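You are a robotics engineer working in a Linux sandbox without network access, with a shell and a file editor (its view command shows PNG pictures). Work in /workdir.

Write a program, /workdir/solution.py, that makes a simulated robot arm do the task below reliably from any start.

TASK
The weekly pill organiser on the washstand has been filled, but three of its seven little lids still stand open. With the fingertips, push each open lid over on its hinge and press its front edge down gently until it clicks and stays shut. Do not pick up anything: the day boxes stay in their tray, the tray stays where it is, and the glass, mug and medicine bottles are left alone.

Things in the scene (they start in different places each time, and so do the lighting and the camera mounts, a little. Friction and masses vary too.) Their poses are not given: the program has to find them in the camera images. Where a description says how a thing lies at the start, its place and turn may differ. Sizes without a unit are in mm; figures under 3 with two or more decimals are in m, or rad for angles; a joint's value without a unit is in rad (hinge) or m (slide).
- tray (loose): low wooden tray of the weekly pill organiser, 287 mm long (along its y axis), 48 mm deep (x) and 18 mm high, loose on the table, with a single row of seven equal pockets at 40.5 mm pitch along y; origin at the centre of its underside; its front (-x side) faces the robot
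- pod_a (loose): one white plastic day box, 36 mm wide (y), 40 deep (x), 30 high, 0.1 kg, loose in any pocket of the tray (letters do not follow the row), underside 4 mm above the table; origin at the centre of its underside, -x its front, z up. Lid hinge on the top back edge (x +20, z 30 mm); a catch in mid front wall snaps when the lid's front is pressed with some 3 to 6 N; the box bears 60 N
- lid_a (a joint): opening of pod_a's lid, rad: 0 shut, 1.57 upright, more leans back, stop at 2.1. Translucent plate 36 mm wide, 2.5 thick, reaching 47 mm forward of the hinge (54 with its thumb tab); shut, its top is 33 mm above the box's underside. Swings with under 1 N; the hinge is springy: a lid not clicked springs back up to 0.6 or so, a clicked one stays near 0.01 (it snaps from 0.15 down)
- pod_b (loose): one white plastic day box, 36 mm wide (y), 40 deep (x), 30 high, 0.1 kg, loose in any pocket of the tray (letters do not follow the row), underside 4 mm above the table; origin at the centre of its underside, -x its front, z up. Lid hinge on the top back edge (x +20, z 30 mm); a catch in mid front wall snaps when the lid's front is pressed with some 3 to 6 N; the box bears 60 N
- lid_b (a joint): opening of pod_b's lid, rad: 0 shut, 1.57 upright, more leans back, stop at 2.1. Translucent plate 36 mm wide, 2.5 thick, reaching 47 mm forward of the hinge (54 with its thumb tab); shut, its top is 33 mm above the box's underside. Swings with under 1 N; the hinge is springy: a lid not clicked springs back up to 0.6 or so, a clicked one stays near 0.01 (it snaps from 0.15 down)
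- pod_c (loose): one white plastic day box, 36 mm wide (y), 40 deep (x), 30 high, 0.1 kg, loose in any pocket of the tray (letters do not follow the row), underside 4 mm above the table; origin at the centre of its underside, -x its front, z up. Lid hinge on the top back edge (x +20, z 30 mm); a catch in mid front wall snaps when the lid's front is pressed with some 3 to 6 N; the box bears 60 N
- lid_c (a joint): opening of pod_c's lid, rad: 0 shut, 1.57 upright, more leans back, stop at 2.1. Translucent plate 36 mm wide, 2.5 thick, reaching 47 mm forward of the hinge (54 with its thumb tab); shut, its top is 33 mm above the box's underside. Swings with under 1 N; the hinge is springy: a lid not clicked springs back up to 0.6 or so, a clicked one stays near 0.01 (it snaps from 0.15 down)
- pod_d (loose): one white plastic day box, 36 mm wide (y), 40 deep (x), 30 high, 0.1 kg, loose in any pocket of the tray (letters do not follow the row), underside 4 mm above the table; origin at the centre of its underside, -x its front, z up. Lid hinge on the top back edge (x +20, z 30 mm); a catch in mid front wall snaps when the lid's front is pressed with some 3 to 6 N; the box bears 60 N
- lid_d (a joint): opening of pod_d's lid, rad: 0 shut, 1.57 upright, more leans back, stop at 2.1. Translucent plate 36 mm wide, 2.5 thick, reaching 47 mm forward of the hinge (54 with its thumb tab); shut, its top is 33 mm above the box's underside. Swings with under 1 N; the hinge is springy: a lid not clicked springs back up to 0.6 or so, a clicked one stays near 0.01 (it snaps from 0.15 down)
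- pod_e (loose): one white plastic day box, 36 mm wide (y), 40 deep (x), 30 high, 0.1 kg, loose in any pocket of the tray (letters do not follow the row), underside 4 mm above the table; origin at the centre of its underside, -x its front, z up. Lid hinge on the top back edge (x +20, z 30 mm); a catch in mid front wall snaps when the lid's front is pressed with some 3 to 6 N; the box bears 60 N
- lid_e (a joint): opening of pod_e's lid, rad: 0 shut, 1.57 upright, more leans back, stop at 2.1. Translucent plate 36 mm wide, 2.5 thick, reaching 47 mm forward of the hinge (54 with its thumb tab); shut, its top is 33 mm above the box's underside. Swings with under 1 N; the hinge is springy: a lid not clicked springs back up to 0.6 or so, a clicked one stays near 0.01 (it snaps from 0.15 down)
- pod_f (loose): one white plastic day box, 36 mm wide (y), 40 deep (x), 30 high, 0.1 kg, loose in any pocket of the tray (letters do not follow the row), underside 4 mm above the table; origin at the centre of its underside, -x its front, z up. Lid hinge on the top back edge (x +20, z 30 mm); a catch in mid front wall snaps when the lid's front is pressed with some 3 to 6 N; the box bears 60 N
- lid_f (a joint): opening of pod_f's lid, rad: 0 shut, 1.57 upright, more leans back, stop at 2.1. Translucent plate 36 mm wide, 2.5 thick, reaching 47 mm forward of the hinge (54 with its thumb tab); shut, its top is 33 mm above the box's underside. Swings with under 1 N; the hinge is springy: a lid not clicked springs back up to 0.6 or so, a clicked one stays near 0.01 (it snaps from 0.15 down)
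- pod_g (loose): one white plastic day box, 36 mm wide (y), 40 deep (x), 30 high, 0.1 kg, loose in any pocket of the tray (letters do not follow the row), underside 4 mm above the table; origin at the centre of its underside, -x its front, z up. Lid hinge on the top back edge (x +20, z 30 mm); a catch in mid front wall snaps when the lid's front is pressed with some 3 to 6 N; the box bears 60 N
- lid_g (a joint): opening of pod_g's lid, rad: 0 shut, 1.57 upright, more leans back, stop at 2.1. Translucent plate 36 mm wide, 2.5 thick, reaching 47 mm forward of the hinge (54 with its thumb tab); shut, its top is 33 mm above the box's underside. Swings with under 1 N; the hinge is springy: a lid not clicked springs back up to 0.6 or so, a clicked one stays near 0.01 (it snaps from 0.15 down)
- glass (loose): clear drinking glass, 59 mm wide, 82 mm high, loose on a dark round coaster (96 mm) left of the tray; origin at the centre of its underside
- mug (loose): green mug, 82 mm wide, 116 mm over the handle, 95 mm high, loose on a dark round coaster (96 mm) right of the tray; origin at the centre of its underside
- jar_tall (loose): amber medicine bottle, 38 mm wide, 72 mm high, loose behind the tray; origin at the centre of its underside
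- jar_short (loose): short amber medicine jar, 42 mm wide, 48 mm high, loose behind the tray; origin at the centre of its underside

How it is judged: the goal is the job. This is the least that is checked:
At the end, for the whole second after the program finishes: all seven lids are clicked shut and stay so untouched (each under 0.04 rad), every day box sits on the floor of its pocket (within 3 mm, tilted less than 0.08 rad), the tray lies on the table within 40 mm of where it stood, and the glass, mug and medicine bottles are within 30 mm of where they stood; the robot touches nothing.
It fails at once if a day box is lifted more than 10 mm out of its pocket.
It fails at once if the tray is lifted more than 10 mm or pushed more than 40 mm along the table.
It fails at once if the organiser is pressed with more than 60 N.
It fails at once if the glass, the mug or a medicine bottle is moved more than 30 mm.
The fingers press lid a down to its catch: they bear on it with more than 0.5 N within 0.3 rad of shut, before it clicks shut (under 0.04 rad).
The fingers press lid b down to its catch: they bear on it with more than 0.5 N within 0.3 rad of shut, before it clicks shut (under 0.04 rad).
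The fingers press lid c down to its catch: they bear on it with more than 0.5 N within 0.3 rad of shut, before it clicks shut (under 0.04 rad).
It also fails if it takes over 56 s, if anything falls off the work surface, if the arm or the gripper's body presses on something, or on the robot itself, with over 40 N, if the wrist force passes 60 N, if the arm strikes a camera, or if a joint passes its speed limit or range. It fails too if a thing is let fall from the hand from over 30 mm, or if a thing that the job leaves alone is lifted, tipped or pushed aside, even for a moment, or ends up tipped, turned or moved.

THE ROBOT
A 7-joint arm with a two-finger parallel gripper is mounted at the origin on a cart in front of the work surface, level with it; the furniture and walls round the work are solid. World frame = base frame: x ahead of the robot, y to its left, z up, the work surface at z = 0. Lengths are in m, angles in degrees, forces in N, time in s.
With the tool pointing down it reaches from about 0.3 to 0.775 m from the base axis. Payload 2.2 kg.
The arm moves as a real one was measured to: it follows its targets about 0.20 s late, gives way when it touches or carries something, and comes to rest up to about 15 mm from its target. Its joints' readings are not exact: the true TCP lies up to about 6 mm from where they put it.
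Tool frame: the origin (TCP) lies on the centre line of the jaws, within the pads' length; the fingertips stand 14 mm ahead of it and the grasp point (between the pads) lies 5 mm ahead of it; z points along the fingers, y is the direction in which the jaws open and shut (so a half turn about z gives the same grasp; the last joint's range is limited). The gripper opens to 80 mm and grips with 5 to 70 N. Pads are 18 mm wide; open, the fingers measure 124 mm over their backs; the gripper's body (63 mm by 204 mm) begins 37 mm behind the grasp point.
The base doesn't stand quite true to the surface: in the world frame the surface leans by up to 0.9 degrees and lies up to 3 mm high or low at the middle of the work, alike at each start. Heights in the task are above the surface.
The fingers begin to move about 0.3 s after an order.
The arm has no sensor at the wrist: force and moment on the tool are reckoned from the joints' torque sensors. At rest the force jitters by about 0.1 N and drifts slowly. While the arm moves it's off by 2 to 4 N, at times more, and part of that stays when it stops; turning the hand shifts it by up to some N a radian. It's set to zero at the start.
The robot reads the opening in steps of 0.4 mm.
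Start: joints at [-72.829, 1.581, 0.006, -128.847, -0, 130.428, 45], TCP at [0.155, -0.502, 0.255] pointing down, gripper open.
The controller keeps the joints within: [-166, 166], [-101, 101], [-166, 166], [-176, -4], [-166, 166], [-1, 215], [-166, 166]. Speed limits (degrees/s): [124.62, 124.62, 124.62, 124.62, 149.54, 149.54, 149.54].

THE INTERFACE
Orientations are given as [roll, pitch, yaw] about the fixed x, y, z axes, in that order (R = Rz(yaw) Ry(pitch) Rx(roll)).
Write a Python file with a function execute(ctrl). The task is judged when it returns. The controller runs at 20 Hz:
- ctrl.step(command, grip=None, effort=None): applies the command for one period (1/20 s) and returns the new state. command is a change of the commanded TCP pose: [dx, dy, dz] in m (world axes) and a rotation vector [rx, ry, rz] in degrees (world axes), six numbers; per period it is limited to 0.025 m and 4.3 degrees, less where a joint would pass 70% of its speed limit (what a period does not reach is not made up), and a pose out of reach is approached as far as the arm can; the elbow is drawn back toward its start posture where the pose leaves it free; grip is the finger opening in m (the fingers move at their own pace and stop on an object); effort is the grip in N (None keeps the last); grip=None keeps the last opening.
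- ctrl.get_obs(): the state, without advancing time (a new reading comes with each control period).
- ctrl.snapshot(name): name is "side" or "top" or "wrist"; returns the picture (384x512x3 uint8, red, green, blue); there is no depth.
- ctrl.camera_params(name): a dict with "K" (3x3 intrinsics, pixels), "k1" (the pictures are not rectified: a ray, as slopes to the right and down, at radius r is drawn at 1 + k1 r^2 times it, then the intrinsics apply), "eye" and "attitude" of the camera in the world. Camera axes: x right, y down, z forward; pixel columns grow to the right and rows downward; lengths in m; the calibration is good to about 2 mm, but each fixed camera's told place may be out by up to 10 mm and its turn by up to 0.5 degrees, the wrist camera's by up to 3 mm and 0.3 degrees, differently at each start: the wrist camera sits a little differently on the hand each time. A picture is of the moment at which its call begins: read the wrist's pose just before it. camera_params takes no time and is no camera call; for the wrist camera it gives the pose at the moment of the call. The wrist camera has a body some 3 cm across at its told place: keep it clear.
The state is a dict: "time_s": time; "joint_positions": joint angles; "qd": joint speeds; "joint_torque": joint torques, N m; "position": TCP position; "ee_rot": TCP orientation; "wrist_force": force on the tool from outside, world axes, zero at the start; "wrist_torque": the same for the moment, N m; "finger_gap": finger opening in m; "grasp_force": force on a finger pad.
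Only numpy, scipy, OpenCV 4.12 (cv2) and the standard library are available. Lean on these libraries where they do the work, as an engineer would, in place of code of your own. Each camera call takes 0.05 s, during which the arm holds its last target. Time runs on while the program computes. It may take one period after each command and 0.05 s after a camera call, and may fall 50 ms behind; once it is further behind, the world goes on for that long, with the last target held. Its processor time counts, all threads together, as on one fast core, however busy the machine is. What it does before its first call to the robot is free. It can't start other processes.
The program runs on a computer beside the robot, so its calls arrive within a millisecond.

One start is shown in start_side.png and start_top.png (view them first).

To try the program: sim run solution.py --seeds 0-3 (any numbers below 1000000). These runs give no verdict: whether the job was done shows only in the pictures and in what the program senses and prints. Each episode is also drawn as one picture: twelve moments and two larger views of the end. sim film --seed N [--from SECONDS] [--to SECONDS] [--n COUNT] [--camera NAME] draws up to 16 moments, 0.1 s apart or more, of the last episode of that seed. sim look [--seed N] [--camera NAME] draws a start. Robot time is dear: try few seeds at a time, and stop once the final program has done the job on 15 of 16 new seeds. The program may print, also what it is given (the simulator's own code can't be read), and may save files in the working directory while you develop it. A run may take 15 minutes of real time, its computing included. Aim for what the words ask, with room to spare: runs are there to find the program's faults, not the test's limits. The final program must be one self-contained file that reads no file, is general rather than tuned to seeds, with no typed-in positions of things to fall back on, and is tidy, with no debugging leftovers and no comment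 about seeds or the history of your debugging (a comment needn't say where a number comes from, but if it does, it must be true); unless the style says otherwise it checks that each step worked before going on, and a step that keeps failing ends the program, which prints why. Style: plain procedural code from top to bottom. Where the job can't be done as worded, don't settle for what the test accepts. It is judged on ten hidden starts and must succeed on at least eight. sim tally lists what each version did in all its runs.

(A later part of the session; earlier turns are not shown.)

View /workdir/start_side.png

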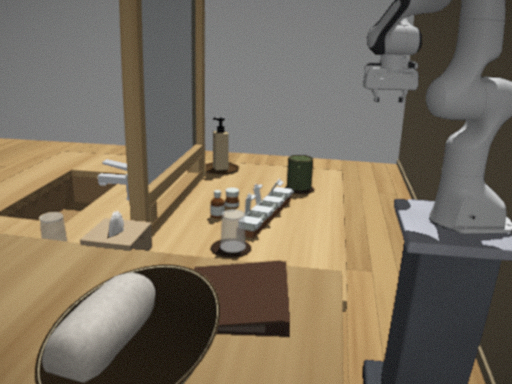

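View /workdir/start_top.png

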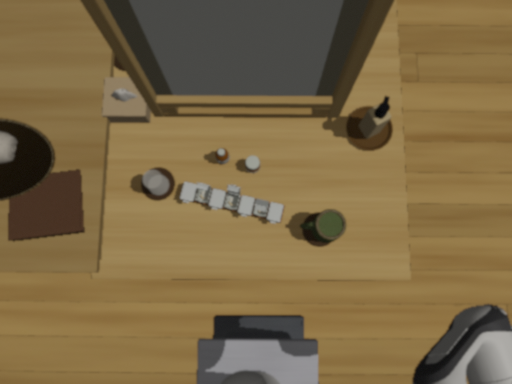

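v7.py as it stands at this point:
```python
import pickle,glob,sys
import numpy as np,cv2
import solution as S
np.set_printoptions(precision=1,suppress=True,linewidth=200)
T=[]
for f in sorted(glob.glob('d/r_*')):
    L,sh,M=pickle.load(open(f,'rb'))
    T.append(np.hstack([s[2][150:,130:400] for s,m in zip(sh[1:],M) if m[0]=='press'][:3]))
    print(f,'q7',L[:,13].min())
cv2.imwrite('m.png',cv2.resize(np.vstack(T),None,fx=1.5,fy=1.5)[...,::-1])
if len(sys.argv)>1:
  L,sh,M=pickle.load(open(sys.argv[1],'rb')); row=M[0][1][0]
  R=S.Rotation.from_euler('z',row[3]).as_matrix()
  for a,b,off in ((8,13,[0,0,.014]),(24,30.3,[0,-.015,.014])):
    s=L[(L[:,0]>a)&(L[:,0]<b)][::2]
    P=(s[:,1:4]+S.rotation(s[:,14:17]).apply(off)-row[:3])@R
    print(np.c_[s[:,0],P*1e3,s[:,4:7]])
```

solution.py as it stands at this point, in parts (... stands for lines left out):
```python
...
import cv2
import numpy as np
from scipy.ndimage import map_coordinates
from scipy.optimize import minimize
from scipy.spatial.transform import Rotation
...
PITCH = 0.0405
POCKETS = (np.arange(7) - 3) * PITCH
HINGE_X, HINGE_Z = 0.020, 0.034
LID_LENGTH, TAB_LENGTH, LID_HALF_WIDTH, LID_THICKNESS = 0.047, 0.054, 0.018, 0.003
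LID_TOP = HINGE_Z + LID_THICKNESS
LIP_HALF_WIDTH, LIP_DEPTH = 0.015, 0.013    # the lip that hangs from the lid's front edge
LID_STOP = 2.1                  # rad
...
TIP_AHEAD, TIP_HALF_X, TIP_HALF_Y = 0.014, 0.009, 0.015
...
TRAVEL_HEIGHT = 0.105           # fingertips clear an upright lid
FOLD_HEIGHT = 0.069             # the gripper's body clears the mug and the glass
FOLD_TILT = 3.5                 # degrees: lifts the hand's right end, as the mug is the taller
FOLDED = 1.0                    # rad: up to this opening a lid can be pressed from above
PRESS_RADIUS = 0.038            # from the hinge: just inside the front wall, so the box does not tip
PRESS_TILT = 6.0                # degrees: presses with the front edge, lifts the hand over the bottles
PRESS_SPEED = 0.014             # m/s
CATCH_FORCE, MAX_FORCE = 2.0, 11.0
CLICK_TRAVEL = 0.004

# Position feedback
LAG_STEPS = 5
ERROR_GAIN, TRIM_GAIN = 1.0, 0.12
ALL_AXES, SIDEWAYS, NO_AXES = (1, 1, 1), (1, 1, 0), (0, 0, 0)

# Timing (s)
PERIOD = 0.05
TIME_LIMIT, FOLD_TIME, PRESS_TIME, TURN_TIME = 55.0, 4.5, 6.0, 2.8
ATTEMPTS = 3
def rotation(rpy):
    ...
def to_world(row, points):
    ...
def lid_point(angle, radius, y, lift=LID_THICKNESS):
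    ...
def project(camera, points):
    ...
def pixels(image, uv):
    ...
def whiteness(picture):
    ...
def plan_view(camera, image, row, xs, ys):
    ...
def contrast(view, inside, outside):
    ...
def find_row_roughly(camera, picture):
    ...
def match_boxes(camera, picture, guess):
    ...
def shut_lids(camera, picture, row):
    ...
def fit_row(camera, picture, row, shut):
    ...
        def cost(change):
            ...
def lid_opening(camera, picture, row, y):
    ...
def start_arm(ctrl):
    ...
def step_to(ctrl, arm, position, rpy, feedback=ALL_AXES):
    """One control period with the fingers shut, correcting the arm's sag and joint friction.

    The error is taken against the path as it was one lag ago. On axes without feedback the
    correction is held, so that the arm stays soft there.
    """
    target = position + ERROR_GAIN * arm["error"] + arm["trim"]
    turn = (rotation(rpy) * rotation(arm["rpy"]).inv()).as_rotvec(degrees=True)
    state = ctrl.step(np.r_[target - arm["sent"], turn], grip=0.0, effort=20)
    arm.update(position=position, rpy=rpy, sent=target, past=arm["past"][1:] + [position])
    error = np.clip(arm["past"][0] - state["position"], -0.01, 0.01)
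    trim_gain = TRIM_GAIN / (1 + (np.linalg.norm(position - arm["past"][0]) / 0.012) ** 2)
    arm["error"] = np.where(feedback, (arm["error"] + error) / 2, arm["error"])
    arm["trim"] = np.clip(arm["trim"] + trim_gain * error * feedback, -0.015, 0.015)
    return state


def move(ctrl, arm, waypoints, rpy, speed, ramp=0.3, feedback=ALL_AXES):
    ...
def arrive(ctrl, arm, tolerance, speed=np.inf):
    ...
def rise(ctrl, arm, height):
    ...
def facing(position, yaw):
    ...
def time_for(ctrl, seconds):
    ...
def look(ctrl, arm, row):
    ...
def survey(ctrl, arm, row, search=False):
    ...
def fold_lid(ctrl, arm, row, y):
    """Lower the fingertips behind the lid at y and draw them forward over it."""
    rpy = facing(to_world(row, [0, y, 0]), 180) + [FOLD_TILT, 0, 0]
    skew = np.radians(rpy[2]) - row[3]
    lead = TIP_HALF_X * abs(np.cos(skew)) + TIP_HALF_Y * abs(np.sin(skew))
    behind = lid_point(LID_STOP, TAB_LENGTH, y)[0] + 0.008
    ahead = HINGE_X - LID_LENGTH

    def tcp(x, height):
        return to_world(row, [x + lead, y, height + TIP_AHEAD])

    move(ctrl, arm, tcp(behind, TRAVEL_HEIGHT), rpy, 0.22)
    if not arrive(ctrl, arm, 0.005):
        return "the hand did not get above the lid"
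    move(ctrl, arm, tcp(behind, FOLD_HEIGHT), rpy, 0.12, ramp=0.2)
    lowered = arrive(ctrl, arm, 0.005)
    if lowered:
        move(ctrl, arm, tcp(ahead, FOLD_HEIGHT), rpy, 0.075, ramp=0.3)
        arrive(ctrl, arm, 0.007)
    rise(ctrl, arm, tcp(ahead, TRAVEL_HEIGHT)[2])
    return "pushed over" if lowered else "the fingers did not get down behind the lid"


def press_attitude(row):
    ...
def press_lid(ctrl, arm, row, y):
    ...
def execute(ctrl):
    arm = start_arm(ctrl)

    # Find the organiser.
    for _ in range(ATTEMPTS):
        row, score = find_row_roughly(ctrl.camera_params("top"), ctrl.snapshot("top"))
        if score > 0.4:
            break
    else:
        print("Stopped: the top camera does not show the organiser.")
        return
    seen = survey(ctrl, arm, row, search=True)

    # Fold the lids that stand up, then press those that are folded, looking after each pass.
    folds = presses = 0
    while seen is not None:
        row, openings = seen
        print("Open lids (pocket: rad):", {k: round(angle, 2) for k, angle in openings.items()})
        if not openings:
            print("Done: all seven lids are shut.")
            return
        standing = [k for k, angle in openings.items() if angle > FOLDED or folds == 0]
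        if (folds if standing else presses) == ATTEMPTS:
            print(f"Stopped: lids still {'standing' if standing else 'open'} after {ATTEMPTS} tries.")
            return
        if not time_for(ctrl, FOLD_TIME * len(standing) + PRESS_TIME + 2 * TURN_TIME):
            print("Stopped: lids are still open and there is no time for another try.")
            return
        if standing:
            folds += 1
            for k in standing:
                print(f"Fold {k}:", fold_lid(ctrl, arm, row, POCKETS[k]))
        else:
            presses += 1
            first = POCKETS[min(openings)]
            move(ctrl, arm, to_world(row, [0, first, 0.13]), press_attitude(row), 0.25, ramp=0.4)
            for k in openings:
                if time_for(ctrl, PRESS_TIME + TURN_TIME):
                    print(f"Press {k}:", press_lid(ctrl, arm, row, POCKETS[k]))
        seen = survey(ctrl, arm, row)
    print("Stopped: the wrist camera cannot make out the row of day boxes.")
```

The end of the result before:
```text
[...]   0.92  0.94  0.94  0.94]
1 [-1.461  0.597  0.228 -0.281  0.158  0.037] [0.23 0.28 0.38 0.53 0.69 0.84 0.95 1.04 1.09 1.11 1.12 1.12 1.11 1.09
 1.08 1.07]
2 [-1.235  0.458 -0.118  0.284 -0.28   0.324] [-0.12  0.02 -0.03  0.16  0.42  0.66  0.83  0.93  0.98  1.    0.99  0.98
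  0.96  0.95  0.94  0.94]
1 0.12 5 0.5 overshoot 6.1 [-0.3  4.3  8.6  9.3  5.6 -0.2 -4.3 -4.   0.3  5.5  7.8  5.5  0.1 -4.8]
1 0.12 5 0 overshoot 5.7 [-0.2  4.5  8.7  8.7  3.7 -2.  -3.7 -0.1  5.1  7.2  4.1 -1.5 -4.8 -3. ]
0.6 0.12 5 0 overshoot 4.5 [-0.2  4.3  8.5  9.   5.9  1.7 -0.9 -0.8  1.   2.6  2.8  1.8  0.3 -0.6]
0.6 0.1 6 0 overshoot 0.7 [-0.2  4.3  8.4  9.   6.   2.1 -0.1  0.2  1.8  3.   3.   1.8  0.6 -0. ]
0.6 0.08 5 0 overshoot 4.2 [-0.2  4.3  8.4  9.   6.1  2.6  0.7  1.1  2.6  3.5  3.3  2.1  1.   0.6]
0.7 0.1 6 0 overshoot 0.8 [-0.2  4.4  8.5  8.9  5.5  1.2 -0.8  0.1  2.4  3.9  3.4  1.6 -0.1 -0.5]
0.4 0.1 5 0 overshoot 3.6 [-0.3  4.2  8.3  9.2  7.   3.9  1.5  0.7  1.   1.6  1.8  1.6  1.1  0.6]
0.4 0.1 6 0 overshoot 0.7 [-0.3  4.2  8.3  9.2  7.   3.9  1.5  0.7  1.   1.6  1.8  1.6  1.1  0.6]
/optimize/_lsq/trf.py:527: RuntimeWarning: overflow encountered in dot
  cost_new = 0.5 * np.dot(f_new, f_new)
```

```bash
cd /workdir; python3 - <<'E'
s=open('solution.py').read()
def rep(a,b):
    global s
    assert a in s,a
    s=s.replace(a,b)
rep("LAG_STEPS = 5","LAG_STEPS = 6")
rep("= 1.0, 0.12","= 0.45, 0.1")
rep('(arm["error"] + error) / 2','error')
rep("0.075, ramp=0.3)","0.07, ramp=0.4)")
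rep("rpy, 0.12, ramp=0.2)","rpy, 0.1, ramp=0.25)")
open('solution.py','w').write(s)
E
rm d/r_*; cat solution.py wrap.txt > dev.py; sim run dev.py --seeds 16,14,17; cat > v8.py <<'E'
import pickle,glob
import numpy as np,cv2
import solution as S
np.set_printoptions(precision=1,suppress=True,linewidth=220)
for f in sorted(glob.glob('d/r_*')):
    L,sh,M=pickle.load(open(f,'rb')); row=M[0][1][0]; R=S.Rotation.from_euler('z',row[3]).as_matrix()
    P=1e3*(L[:,1:4]+S.rotation(L[:,14:17]).apply([0,0,.014])-row[:3])@R
    m=(L[:,0]>4)&(L[:,0]<19)&(P[:,2]<80)
    idx=np.flatnonzero(m); print(f,list(M[0][1][1]),'max tcp x %.3f'%L[:,1].max())
    for g in np.split(idx,np.flatnonzero(np.diff(idx)>1)+1): print('  zmin %.1f x %.1f..%.1f y %.1f..%.1f'%(P[g,2].min(),P[g,0].min(),P[g,0].max(),P[g,1].min(),P[g,1].max()),P[g[::4],2])
E
python3 v8.py; python3 v7.py
```

View /workdir/m.png

```text
seed 16: ran (38.04 s, 0.19 s of it while the program computed)
  peaks (forces smoothed over 0.04 s; joint_speed as a share of its limit): {'wrist_N': 9.41, 'joint_speed': 0.57}
  printed:
      t=4.3 [ 0.5827  0.1042  0.0024 -0.2391]
    Open lids (pocket: rad): {1: 1.87, 2: 1.76, 6: 1.81}
    Fold 1: pushed over
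    Fold 2: pushed over
    Fold 6: pushed over
      t=18.4 [ 0.5824  0.1043  0.0029 -0.2387]
    Open lids (pocket: rad): {1: 0.7, 2: 0.71, 6: 0.72}
    Press 1: clicked t=24.9 dur=4.8 seat err [-1.8  0.1 -3.9]
    Press 2: clicked t=29.6 dur=4.7 seat err [-1.7  0.2 -3.7]
    Press 6: clicked t=34.8 dur=5.2 seat err [-1.5  0.  -2.2]
      t=36.7 [ 0.5826  0.1041  0.0025 -0.2404]
    Open lids (pocket: rad): {}
    Done: all seven lids are shut.
seed 14: ran (36.93 s, 0.18 s of it while the program computed)
  peaks (forces smoothed over 0.04 s; joint_speed as a share of its limit): {'wrist_N': 10.52, 'joint_speed': 0.57}
  printed:
      t=4.5 [ 0.4451  0.0732 -0.0008  0.1237]
    Open lids (pocket: rad): {0: 1.01, 1: 1.64, 4: 1.23}
    Fold 0: pushed over
    Fold 1: pushed over
    Fold 4: pushed over
      t=18.4 [ 0.4453  0.0734 -0.001   0.1237]
    Open lids (pocket: rad): {0: 0.69, 1: 0.7, 4: 0.72}
    Press 0: clicked t=24.5 dur=4.4 seat err [-1.7  0.2 -1.9]
    Press 1: clicked t=28.9 dur=4.3 seat err [-2.  -0.2 -1.8]
    Press 4: clicked t=33.7 dur=4.8 seat err [-0.8 -0.3 -1.8]
      t=35.6 [ 0.4451  0.0732 -0.001   0.121 ]
    Open lids (pocket: rad): {}
    Done: all seven lids are shut.
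seed 17: ran (36.82 s, 0.22 s of it while the program computed)
  peaks (forces smoothed over 0.04 s; joint_speed as a share of its limit): {'wrist_N': 7.21, 'joint_speed': 0.51}
  printed:
      t=4.3 [ 0.5605 -0.0434  0.0022 -0.2836]
    Open lids (pocket: rad): {0: 1.34, 2: 1.5, 3: 1.15}
    Fold 0: pushed over
    Fold 2: pushed over
    Fold 3: pushed over
      t=18.1 [ 0.5605 -0.0433  0.0025 -0.2825]
    Open lids (pocket: rad): {0: 0.68, 2: 0.68, 3: 0.68}
    Press 0: clicked t=24.4 dur=4.7 seat err [-1.8  0.6 -4.3]
    Press 2: clicked t=29.1 dur=4.7 seat err [-2.   0.2 -4. ]
    Press 3: clicked t=33.6 dur=4.5 seat err [-1.8  0.5 -3.6]
      t=35.5 [ 0.5607 -0.0431  0.0021 -0.2805]
    Open lids (pocket: rad): {}
    Done: all seven lids are shut.
seed 14 drawn, picture: /workdir/pics/film_17_14.png
seed 16 drawn, picture: /workdir/pics/film_17_16.png
seed 17 drawn, picture: /workdir/pics/film_17_17.png
3 run
d/r_445_0073.pkl [0, 1, 4] max tcp x 0.528
  zmin 61.8 x -13.3..67.8 y -123.9..-121.2 [79.8 69.9 69.5 68.5 62.9 62.6 65.8 66.  65.8 67.1 68.5 75.9]
  zmin 61.9 x -13.7..66.9 y -82.6..-81.3 [78.3 70.6 70.1 69.8 64.5 62.1 65.2 66.3 65.8 66.8 68.3 72.7]
  zmin 61.9 x -13.8..66.9 y 39.2..40.7 [78.4 70.6 70.1 69.7 64.5 62.1 65.3 66.4 65.9 66.8 68.3 72.7]
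d/r_560_-043.pkl [0, 2, 3] max tcp x 0.627
  zmin 61.5 x -11.7..70.1 y -123.1..-122.1 [79.2 70.  69.7 68.5 62.4 62.7 66.1 66.1 65.6 67.1 68.6 72.8]
  zmin 61.5 x -11.5..69.1 y -42.4..-40.1 [77.7 70.8 70.6 70.3 64.3 61.8 65.6 66.5 65.6 66.7 68.4 72.9]
  zmin 61.5 x -11.6..69.2 y -1.9..2.0 [77.5 70.7 70.7 70.3 64.3 61.7 65.6 66.5 65.6 66.6 68.4 72.9]
d/r_582_0104.pkl [1, 2, 6] max tcp x 0.679
  zmin 61.8 x -11.9..69.6 y -83.4..-79.4 [79.3 70.1 70.  68.9 62.7 62.9 66.4 66.2 65.8 67.3 68.7 72.9]
  zmin 61.6 x -11.8..68.6 y -43.1..-38.5 [77.4 70.8 70.8 70.4 64.5 61.8 65.7 66.6 65.6 66.7 68.4 72.9]
  zmin 61.6 x -11.9..68.7 y 118.0..126.5 [77.1 70.4 70.4 70.2 64.5 61.9 65.9 66.8 65.6 66.7 68.4 73. ]
d/r_445_0073.pkl q7 -133.8317226681108
d/r_560_-043.pkl q7 -144.46341534647223
d/r_582_0104.pkl q7 -125.60151105720875
```

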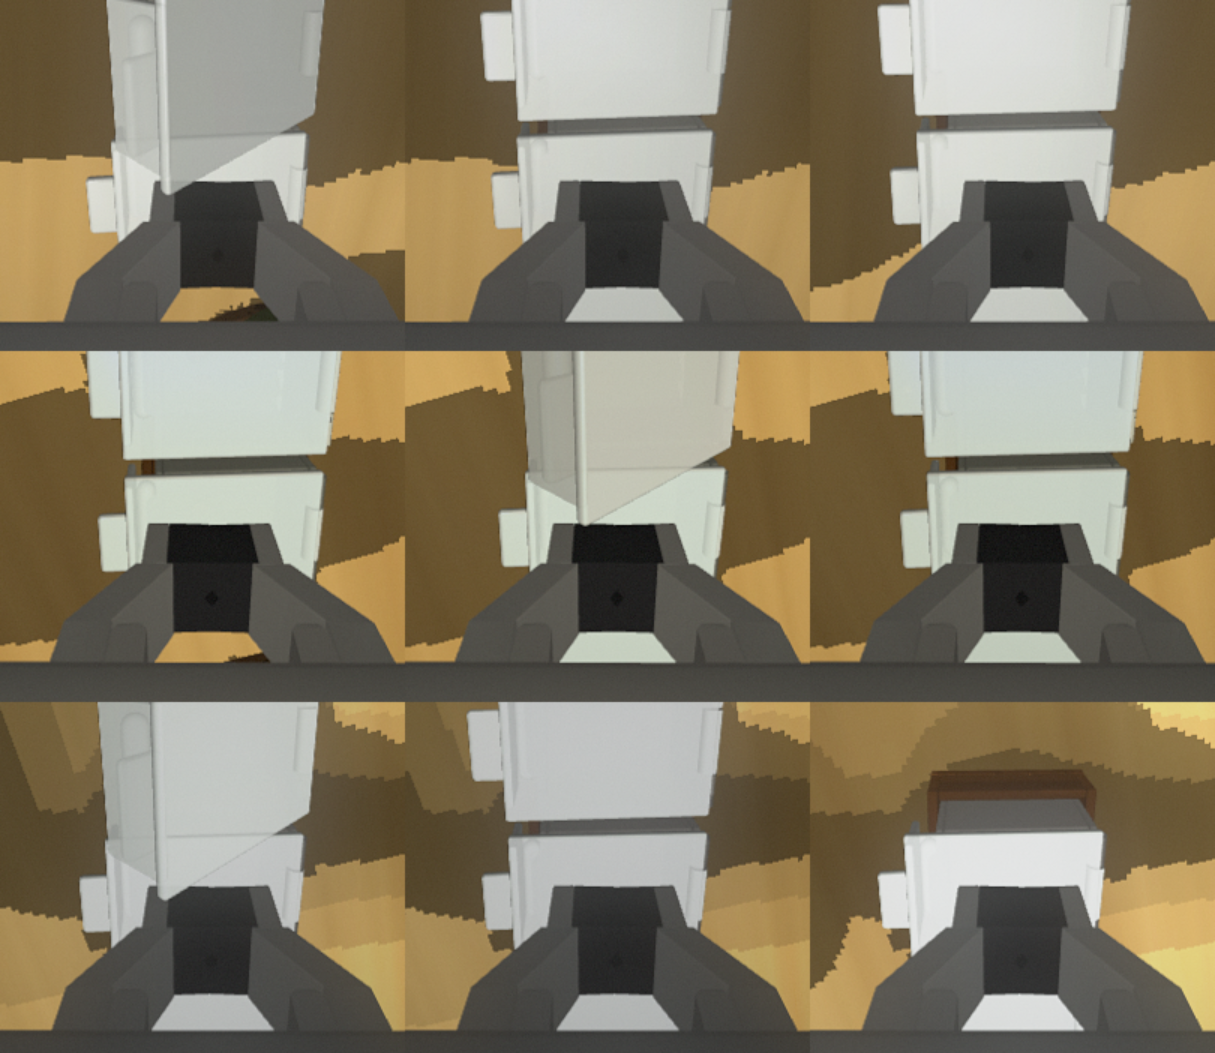

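```bash
cd /workdir; python3 - <<'E'
s=open('solution.py').read()
a="        standing = [k for k, angle in openings.items() if angle > FOLDED or folds == 0]\n"
assert a in s
s=s.replace(a,"        # The first pass folds every open lid, so that all lie below the hand when it presses.\n"+a)
open('solution.py','w').write(s)
E
cat solution.py wrap.txt > dev.py; cat >> dev.py <<'E'
_p2=press_lid; _f2=fold_lid; N={'p':0,'f':0}
def press_lid(ctrl,arm,row,y):
    global MAX_FORCE
    N['p']+=1; MAX_FORCE=1.5 if N['p']==2 else 11.0
    return _p2(ctrl,arm,row,y)
def fold_lid(ctrl,arm,row,y):
    N['f']+=1
    return 'SKIPPED' if N['f']==1 else _f2(ctrl,arm,row,y)
E
sim run dev.py --seeds 12; cat > v9.py <<'E'
import pickle,glob
import numpy as np,cv2
import solution as S
T=[]
for f in sorted(glob.glob('d/r_*')):
    L,sh,M=pickle.load(open(f,'rb')); a,b=sh[1][2],sh[-1][2]
    row=M[0][1][0]; xs=np.arange(0.2,-0.08,-0.0009); ys=np.arange(0.27,-0.27,-0.0009)
    A=S.plan_view(sh[1][1],a,row,xs,ys); B=S.plan_view(sh[-1][1],b,row,xs,ys)
    T.append(np.hstack([A,B,cv2.absdiff(A,B)*2]))
cv2.imwrite('m.png',np.vstack(T)[...,::-1])
E
python3 v9.py
```

View /workdir/m.png

```text
seed 12: ran (40.18 s, 0.33 s of it while the program computed)
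  peaks (forces smoothed over 0.04 s; joint_speed as a share of its limit): {'wrist_N': 8.98, 'joint_speed': 0.58}
  printed:
      t=4.3 [ 0.5219  0.0642  0.0018 -0.3727]
    Open lids (pocket: rad): {1: 0.86, 3: 1.65, 5: 1.84}
    Fold 1: SKIPPED
    Fold 3: pushed over
    Fold 5: pushed over
      t=13.7 [ 0.5219  0.0642  0.002  -0.3722]
    Open lids (pocket: rad): {1: 0.86, 3: 0.69, 5: 0.69}
    Press 1: clicked t=19.9 dur=4.5 seat err [-1.6  0.3 -4.3]
    Press 3: pressed to the force limit, no click felt t=24.1 dur=4.1 seat err [-0.5  0.6  3.8]
    Press 5: clicked t=28.8 dur=4.7 seat err [-1.3  0.2 -2.9]
      t=30.7 [ 0.5219  0.0642  0.0017 -0.3727]
    Open lids (pocket: rad): {3: 0.59}
    Press 3: clicked t=37.0 dur=4.6 seat err [-1.7  0.4 -3.2]
      t=38.9 [ 0.5219  0.0642  0.0017 -0.3729]
    Open lids (pocket: rad): {}
    Done: all seven lids are shut.
seed 12 drawn, picture: /workdir/pics/film_18_12.png
1 run
```

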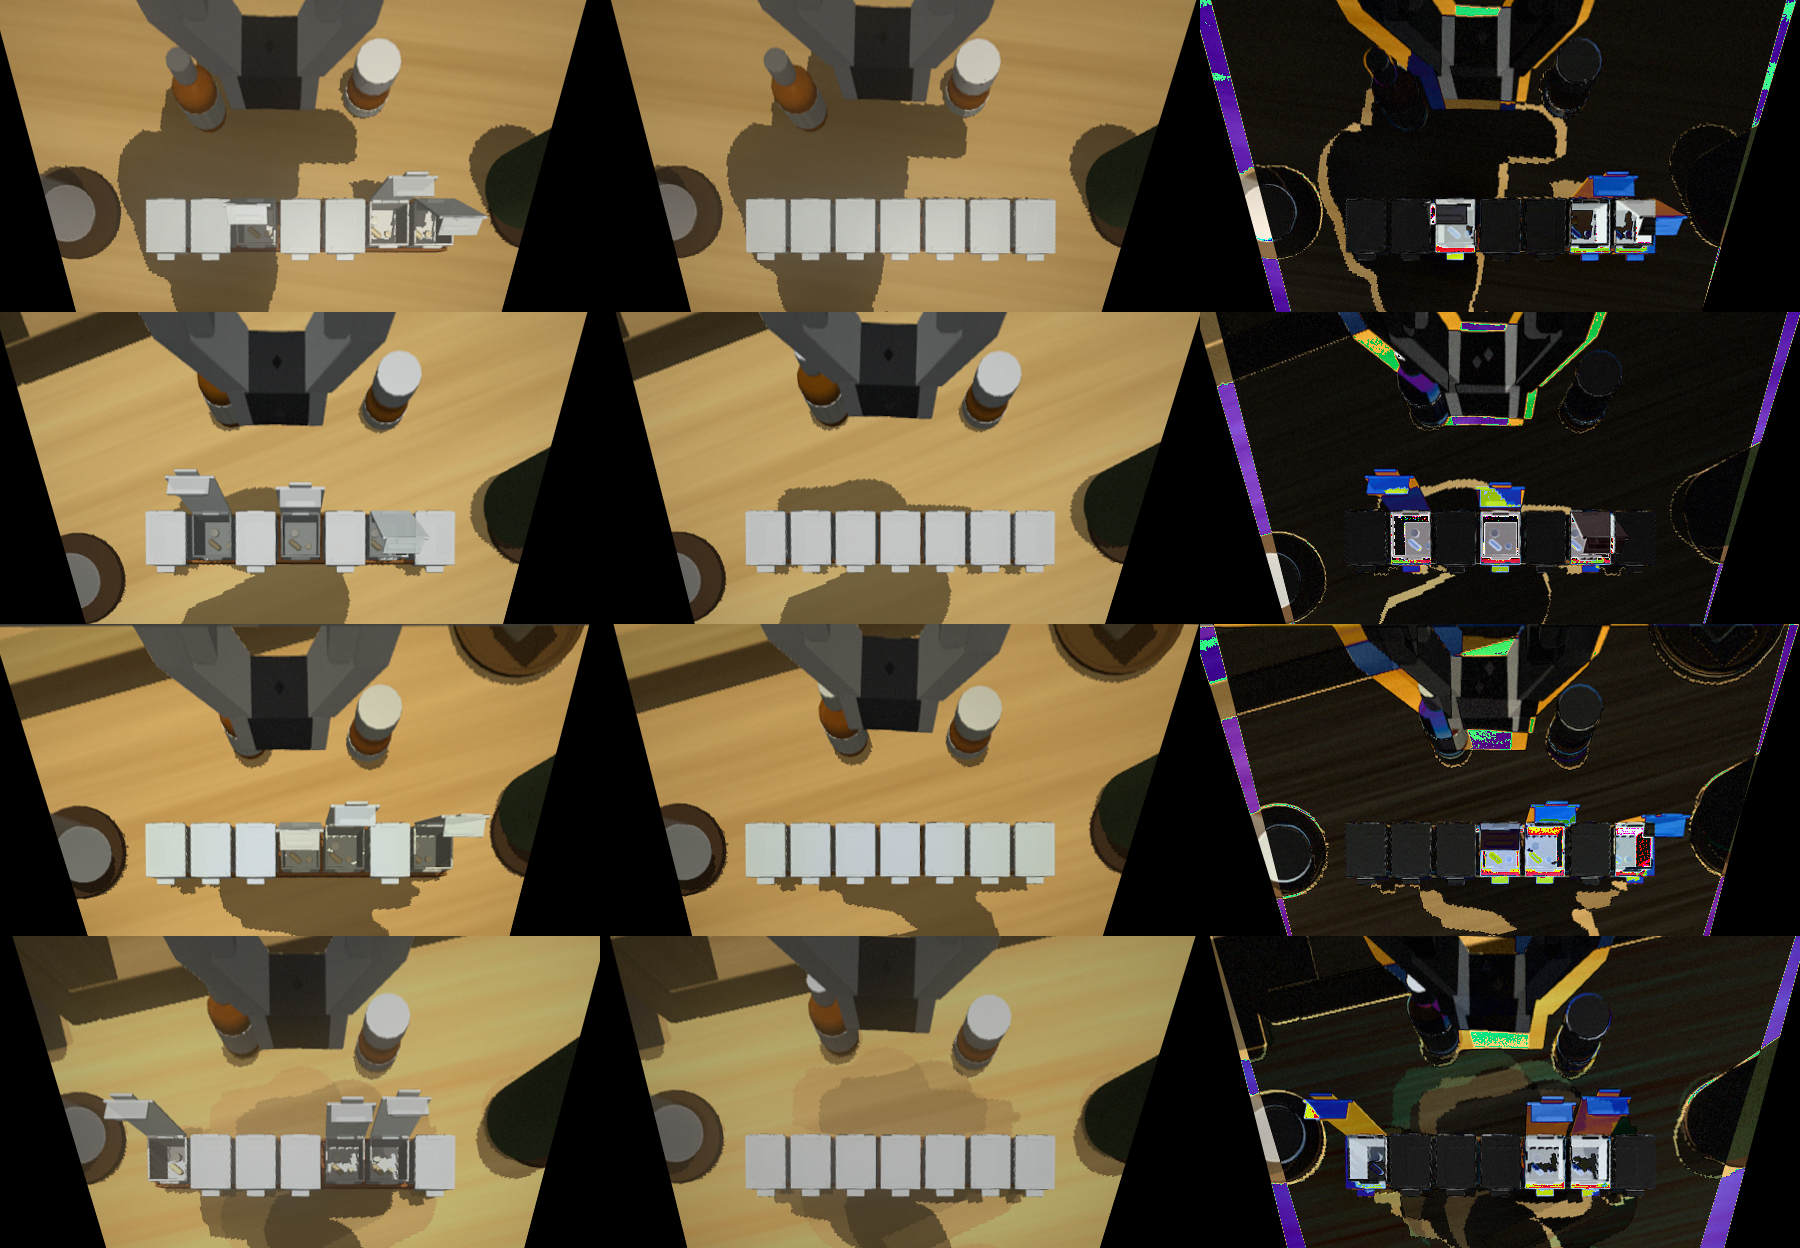

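```bash
cd /workdir; cat solution.py | sed -n 1,60p; sed -n '/^def lid_opening/,/^def move/p' solution.py; sim run solution.py --seeds 1000-1007 | tee f1.txt
```

```text
"""Shut the open lids of the weekly pill organiser with the closed fingertips.

The top camera finds the row of day boxes roughly; the wrist camera then measures
its pose and the opening of every lid. The lids are shut in two passes:

1. Fold: each open lid is pushed over from behind. The hand stays above the mug
   and the glass, and lies parallel to the mirror.
2. Press: the hand is turned across the row, where it fits between mug and glass,
   and presses the front of each lid down until the catch gives way.

Each pass is checked with the wrist camera and repeated where it did not work.

A "row" is [x, y, z, yaw] of the tray's origin. In the row's own frame x points to
the back, y runs along the row and z is the height above the table.
"""
import cv2
import numpy as np
from scipy.ndimage import map_coordinates
from scipy.optimize import minimize
from scipy.spatial.transform import Rotation

# Organiser (m)
PITCH = 0.0405
POCKETS = (np.arange(7) - 3) * PITCH
HINGE_X, HINGE_Z = 0.020, 0.034
LID_LENGTH, TAB_LENGTH, LID_HALF_WIDTH, LID_THICKNESS = 0.047, 0.054, 0.018, 0.003
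LID_TOP = HINGE_Z + LID_THICKNESS
LIP_HALF_WIDTH, LIP_DEPTH = 0.015, 0.013    # the lip that hangs from the lid's front edge
LID_STOP = 2.1                  # rad

# Closed fingertips in the tool frame (m)
TIP_AHEAD, TIP_HALF_X, TIP_HALF_Y = 0.014, 0.009, 0.015

# Folding and pressing
TRAVEL_HEIGHT = 0.105           # fingertips clear an upright lid
FOLD_HEIGHT = 0.069             # the gripper's body clears the mug and the glass
FOLD_TILT = 3.5                 # degrees: lifts the hand's right end, as the mug is the taller
FOLDED = 1.0                    # rad: up to this opening a lid can be pressed from above
PRESS_RADIUS = 0.038            # from the hinge: just inside the front wall, so the box does not tip
PRESS_TILT = 6.0                # degrees: presses with the front edge, lifts the hand over the bottles
PRESS_SPEED = 0.014             # m/s
CATCH_FORCE, MAX_FORCE = 2.0, 11.0
CLICK_TRAVEL = 0.004

# Position feedback
LAG_STEPS = 6
ERROR_GAIN, TRIM_GAIN = 0.45, 0.1
ALL_AXES, SIDEWAYS, NO_AXES = (1, 1, 1), (1, 1, 0), (0, 0, 0)

# Timing (s)
PERIOD = 0.05
TIME_LIMIT, FOLD_TIME, PRESS_TIME, TURN_TIME = 55.0, 4.5, 6.0, 2.8
ATTEMPTS = 3


# ---------------------------------------------------------------- geometry

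def rotation(rpy):
    return Rotation.from_euler("xyz", rpy, degrees=True)

def lid_opening(camera, picture, row, y):
    """Opening of the unshut lid at y: the angle at which its edges best meet the picture's."""
    angles = np.arange(0.4, LID_STOP + 0.01, 0.01)[:, None]
    edges = []
    for side in (-1, 1):
        edges.append(lid_point(angles, np.linspace(0.012, LID_LENGTH, 12), y + side * LID_HALF_WIDTH))
        edges.append(lid_point(angles, LID_LENGTH, y + side * LIP_HALF_WIDTH, -np.linspace(0.003, LIP_DEPTH, 12)))
    across = np.linspace(-1, 1, 12)
    edges.append(lid_point(angles, LID_LENGTH, y + across * LID_HALF_WIDTH, 0.001))
    edges.append(lid_point(angles, LID_LENGTH, y + across * LIP_HALF_WIDTH, -LIP_DEPTH))
    uv = project(camera, to_world(row, np.stack(edges)))
    tangent = uv[:, :, -1:] - uv[:, :, :1]
    normal = tangent[..., ::-1] * [1, -1] / (np.linalg.norm(tangent, axis=-1, keepdims=True) + 1e-6)
    blue = np.log(cv2.GaussianBlur(picture[..., 2].astype(np.float32), (0, 0), 0.6) + 20)
    steps = abs(pixels(blue, uv + normal) - pixels(blue, uv - normal))
    support = np.log(np.minimum(steps, 0.3) + 0.01).mean(axis=(0, 2))
    return float(angles[support.argmax(), 0])


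# ---------------------------------------------------------------- motion

def start_arm(ctrl):
    """The motion state: wanted pose, its recent past, last target sent, and the feedback terms."""
    state = ctrl.get_obs()
    position, rpy = np.array(state["position"]), np.array(state["ee_rot"])
    rpy[0] %= 360
    return {"position": position, "rpy": rpy, "past": [position] * LAG_STEPS, "sent": position,
            "error": np.zeros(3), "trim": np.zeros(3)}


def step_to(ctrl, arm, position, rpy, feedback=ALL_AXES):
    """One control period with the fingers shut, correcting the arm's sag and joint friction.

    The error is taken against the path as it was one lag ago. On axes without feedback the
    correction is held, so that the arm stays soft there.
    """
    target = position + ERROR_GAIN * arm["error"] + arm["trim"]
    turn = (rotation(rpy) * rotation(arm["rpy"]).inv()).as_rotvec(degrees=True)
    state = ctrl.step(np.r_[target - arm["sent"], turn], grip=0.0, effort=20)
    arm.update(position=position, rpy=rpy, sent=target, past=arm["past"][1:] + [position])
    error = np.clip(arm["past"][0] - state["position"], -0.01, 0.01)
    trim_gain = TRIM_GAIN / (1 + (np.linalg.norm(position - arm["past"][0]) / 0.012) ** 2)
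    arm["error"] = np.where(feedback, error, arm["error"])
    arm["trim"] = np.clip(arm["trim"] + trim_gain * error * feedback, -0.015, 0.015)
    return state


def move(ctrl, arm, waypoints, rpy, speed, ramp=0.3, feedback=ALL_AXES):
seed 1000: ran (35.83 s, 0.33 s of it while the program computed)
  peaks (forces smoothed over 0.04 s; joint_speed as a share of its limit): {'wrist_N': 7.12, 'joint_speed': 0.6}
  printed:
    Open lids (pocket: rad): {2: 0.87, 4: 1.29, 5: 1.71}
    Fold 2: pushed over
    Fold 4: pushed over
    Fold 5: pushed over
    Open lids (pocket: rad): {2: 0.68, 4: 0.66, 5: 0.67}
    Press 2: clicked
    Press 4: clicked
    Press 5: clicked
    Open lids (pocket: rad): {}
    Done: all seven lids are shut.
seed 1001: ran (35.94 s, 0.14 s of it while the program computed)
  peaks (forces smoothed over 0.04 s; joint_speed as a share of its limit): {'wrist_N': 8.06, 'joint_speed': 0.51}
  printed:
    Open lids (pocket: rad): {2: 0.47, 4: 0.96, 5: 1.13}
    Fold 2: pushed over
    Fold 4: pushed over
    Fold 5: pushed over
    Open lids (pocket: rad): {2: 0.69, 4: 0.7, 5: 0.7}
    Press 2: clicked
    Press 4: clicked
    Press 5: clicked
    Open lids (pocket: rad): {}
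    Done: all seven lids are shut.
seed 1002: ran (37.72 s, 0.37 s of it while the program computed)
  peaks (forces smoothed over 0.04 s; joint_speed as a share of its limit): {'wrist_N': 7.44, 'joint_speed': 0.52}
  printed:
    Open lids (pocket: rad): {0: 0.97, 1: 1.63, 4: 1.14}
    Fold 0: pushed over
    Fold 1: pushed over
    Fold 4: pushed over
    Open lids (pocket: rad): {0: 0.68, 1: 0.66, 4: 0.65}
    Press 0: clicked
    Press 1: clicked
    Press 4: clicked
    Open lids (pocket: rad): {}
    Done: all seven lids are shut.
seed 1003: ran (36.39 s, 0.34 s of it while the program computed)
  peaks (forces smoothed over 0.04 s; joint_speed as a share of its limit): {'wrist_N': 9.43, 'joint_speed': 0.59}
  printed:
    Open lids (pocket: rad): {3: 0.99, 4: 1.03, 6: 1.46}
    Fold 3: pushed over
    Fold 4: pushed over
    Fold 6: pushed over
    Open lids (pocket: rad): {3: 0.67, 4: 0.68, 6: 0.68}
    Press 3: clicked
    Press 4: clicked
    Press 6: clicked
    Open lids (pocket: rad): {}
    Done: all seven lids are shut.
seed 1004: ran (36.13 s, 0.13 s of it while the program computed)
  peaks (forces smoothed over 0.04 s; joint_speed as a share of its limit): {'wrist_N': 8.78, 'joint_speed': 0.53}
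  printed:
    Open lids (pocket: rad): {1: 1.76, 2: 0.89, 4: 1.28}
    Fold 1: pushed over
    Fold 2: pushed over
    Fold 4: pushed over
    Open lids (pocket: rad): {1: 0.7, 2: 0.71, 4: 0.71}
    Press 1: clicked
    Press 2: clicked
    Press 4: clicked
    Open lids (pocket: rad): {}
    Done: all seven lids are shut.
seed 1005: ran (36.79 s, 0.29 s of it while the program computed)
  peaks (forces smoothed over 0.04 s; joint_speed as a share of its limit): {'wrist_N': 8.18, 'joint_speed': 0.6}
  printed:
    Open lids (pocket: rad): {2: 0.92, 4: 1.63, 6: 1.31}
    Fold 2: pushed over
    Fold 4: pushed over
    Fold 6: pushed over
    Open lids (pocket: rad): {2: 0.66, 4: 0.65, 6: 0.65}
    Press 2: clicked
    Press 4: clicked
    Press 6: clicked
    Open lids (pocket: rad): {}
    Done: all seven lids are shut.
seed 1006: ran (35.48 s, 0.18 s of it while the program computed)
  peaks (forces smoothed over 0.04 s; joint_speed as a share of its limit): {'wrist_N': 7.89, 'joint_speed': 0.56}
  printed:
    Open lids (pocket: rad): {2: 1.1, 4: 1.07, 5: 1.17}
    Fold 2: pushed over
    Fold 4: pushed over
    Fold 5: pushed over
    Open lids (pocket: rad): {2: 0.6, 4: 0.6, 5: 0.6}
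    Press 2: clicked
    Press 4: clicked
    Press 5: clicked
    Open lids (pocket: rad): {}
    Done: all seven lids are shut.
seed 1007: ran (37.67 s, 0.37 s of it while the program computed)
  peaks (forces smoothed over 0.04 s; joint_speed as a share of its limit): {'wrist_N': 8.89, 'joint_speed': 0.58}
  printed:
    Open lids (pocket: rad): {0: 1.63, 1: 0.47, 6: 1.81}
    Fold 0: pushed over
    Fold 1: pushed over
    Fold 6: pushed over
    Open lids (pocket: rad): {0: 0.63, 1: 0.64, 6: 0.65}
    Press 0: clicked
    Press 1: clicked
    Press 6: clicked
    Open lids (pocket: rad): {}
    Done: all seven lids are shut.
seed 1000 drawn, picture: /workdir/pics/film_26_1000.png
seed 1001 drawn, picture: /workdir/pics/film_26_1001.png
seed 1002 drawn, picture: /workdir/pics/film_26_1002.png
seed 1003 drawn, picture: /workdir/pics/film_26_1003.png
seed 1004 drawn, picture: /workdir/pics/film_26_1004.png
seed 1005 drawn, picture: /workdir/pics/film_26_1005.png
seed 1006 drawn, picture: /workdir/pics/film_26_1006.png
seed 1007 drawn, picture: /workdir/pics/film_26_1007.png
8 run
```

```bash
cd /workdir; sim run solution.py --seeds 1008-1015 > f2.txt; grep -v -e "pushed over" -e printed -e drawn f2.txt | tr '\n' ' ' | sed 's/seed /\nseed /g; s/  */ /g; s/(forces[^)]*)//g; s/Open lids (pocket: rad)://g'; echo; sim tally; python3 - <<'E'
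import cv2,glob,numpy as np
F=sorted(glob.glob('pics/film_*_10??.png'),key=lambda f:f[-8:])
I=[cv2.resize(cv2.imread(f)[675:],None,fx=.55,fy=.55,interpolation=cv2.INTER_AREA) for f in F]
I+=[0*I[0]]*2
cv2.imwrite('m.png',np.vstack([np.hstack(I[i:i+3]) for i in range(0,18,3)]))
E
```

View /workdir/m.png

```text

seed 1008: ran (36.63 s, 0.18 s of it while the program computed) peaks : {'wrist_N': 7.74, 'joint_speed': 0.61}  {2: 1.16, 4: 0.91, 6: 0.94}  {2: 0.67, 4: 0.67, 6: 0.67} Press 2: clicked Press 4: clicked Press 6: clicked  {} Done: all seven lids are shut. 
seed 1009: ran (35.83 s, 0.13 s of it while the program computed) peaks : {'wrist_N': 7.83, 'joint_speed': 0.54}  {2: 1.42, 4: 0.48, 5: 1.84}  {2: 0.65, 4: 0.65, 5: 0.65} Press 2: clicked Press 4: clicked Press 5: clicked  {} Done: all seven lids are shut. 
seed 1010: ran (36.97 s, 0.17 s of it while the program computed) peaks : {'wrist_N': 9.88, 'joint_speed': 0.57}  {1: 1.1, 2: 1.46, 6: 0.98}  {1: 0.64, 2: 0.64, 6: 0.64} Press 1: clicked Press 2: clicked Press 6: clicked  {} Done: all seven lids are shut. 
seed 1011: ran (36.93 s, 0.13 s of it while the program computed) peaks : {'wrist_N': 9.08, 'joint_speed': 0.63}  {0: 1.88, 2: 1.71, 6: 1.79}  {0: 0.64, 2: 0.65, 6: 0.66} Press 0: clicked Press 2: clicked Press 6: clicked  {} Done: all seven lids are shut. 
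seed 1012: ran (36.89 s, 0.34 s of it while the program computed) peaks : {'wrist_N': 8.64, 'joint_speed': 0.48}  {1: 0.93, 3: 1.74, 4: 0.97}  {1: 0.71, 3: 0.75, 4: 0.72} Press 1: clicked Press 3: clicked Press 4: clicked  {} Done: all seven lids are shut. 
seed 1013: ran (38.04 s, 0.24 s of it while the program computed) peaks : {'wrist_N': 10.22, 'joint_speed': 0.57}  {0: 1.0, 2: 0.44, 6: 0.96}  {0: 0.65, 2: 0.7, 6: 0.68} Press 0: clicked Press 2: clicked Press 6: clicked  {} Done: all seven lids are shut. 
seed 1014: ran (37.51 s, 0.31 s of it while the program computed) peaks : {'wrist_N': 7.16, 'joint_speed': 0.59}  {1: 1.35, 2: 1.36, 6: 1.54}  {1: 0.67, 2: 0.71, 6: 0.73} Press 1: clicked Press 2: clicked Press 6: clicked  {} Done: all seven lids are shut. 
seed 1015: ran (35.78 s, 0.28 s of it while the program computed) peaks : {'wrist_N': 7.62, 'joint_speed': 0.59}  {3: 0.87, 4: 1.55, 5: 1.65}  {3: 0.64, 4: 0.64, 5: 0.65} Press 3: clicked Press 4: clicked Press 5: clicked  {} Done: all seven lids are shut. 8 run 
version 1, p0.py: 1 runs, on seeds 0; peak wrist force 0 N, highest fall 0 mm, largest shift of a thing to be left alone 0 mm
version 2, p1.py: 2 runs, on seeds 0-1; peak wrist force 0 N, highest fall 0 mm, largest shift of a thing to be left alone 0 mm
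version 3, p2.py: 4 runs, on seeds 20,23,25,37; peak wrist force 0 N, highest fall 0 mm, largest shift of a thing to be left alone 0 mm
version 4, p3.py: 1 runs, on seeds 1; peak wrist force 12 N, highest fall 0 mm, largest shift of a thing to be left alone 0 mm
version 5, dev.py: 4 runs, on seeds 20,23,27,37; peak wrist force 9 N, highest fall 0 mm, largest shift of a thing to be left alone 0 mm
version 6, dev.py: 2 runs, on seeds 3,23; peak wrist force 10 N, highest fall 0 mm, largest shift of a thing to be left alone 0 mm
version 7, dev.py: 3 runs, on seeds 14,16-17; peak wrist force 10 N, highest fall 0 mm, largest shift of a thing to be left alone 0 mm
version 8, dev.py: 1 runs, on seeds 12; peak wrist force 9 N, highest fall 0 mm, largest shift of a thing to be left alone 0 mm
version 9, solution.py as it stands: 16 runs, on seeds 1000-1015; peak wrist force 10 N, highest fall 0 mm, largest shift of a thing to be left alone 0 mm
```

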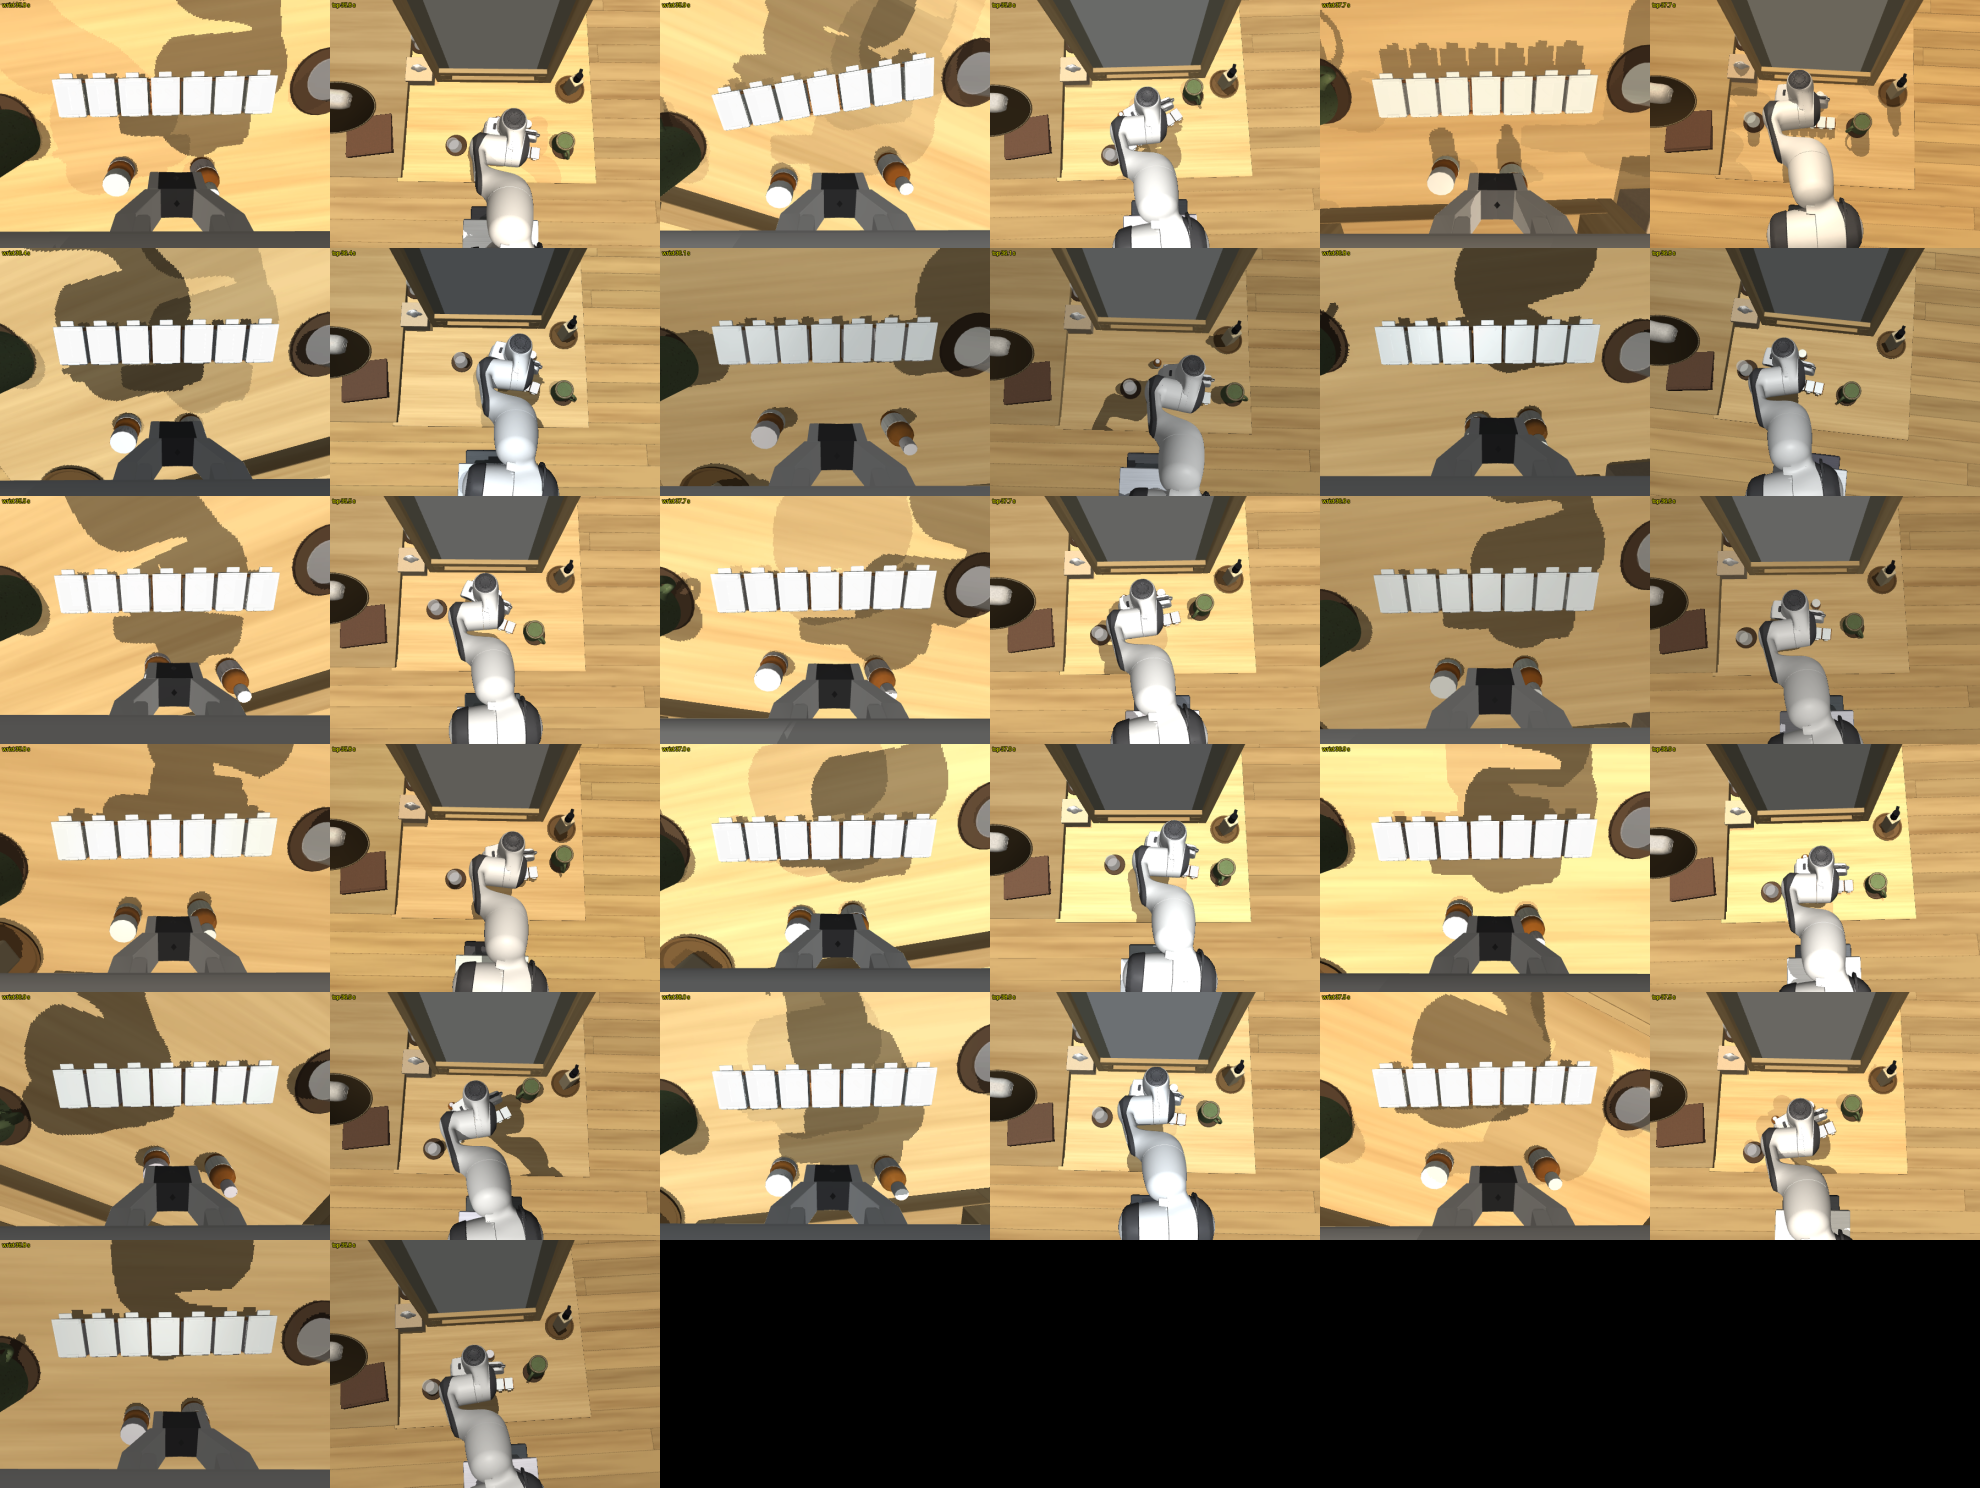

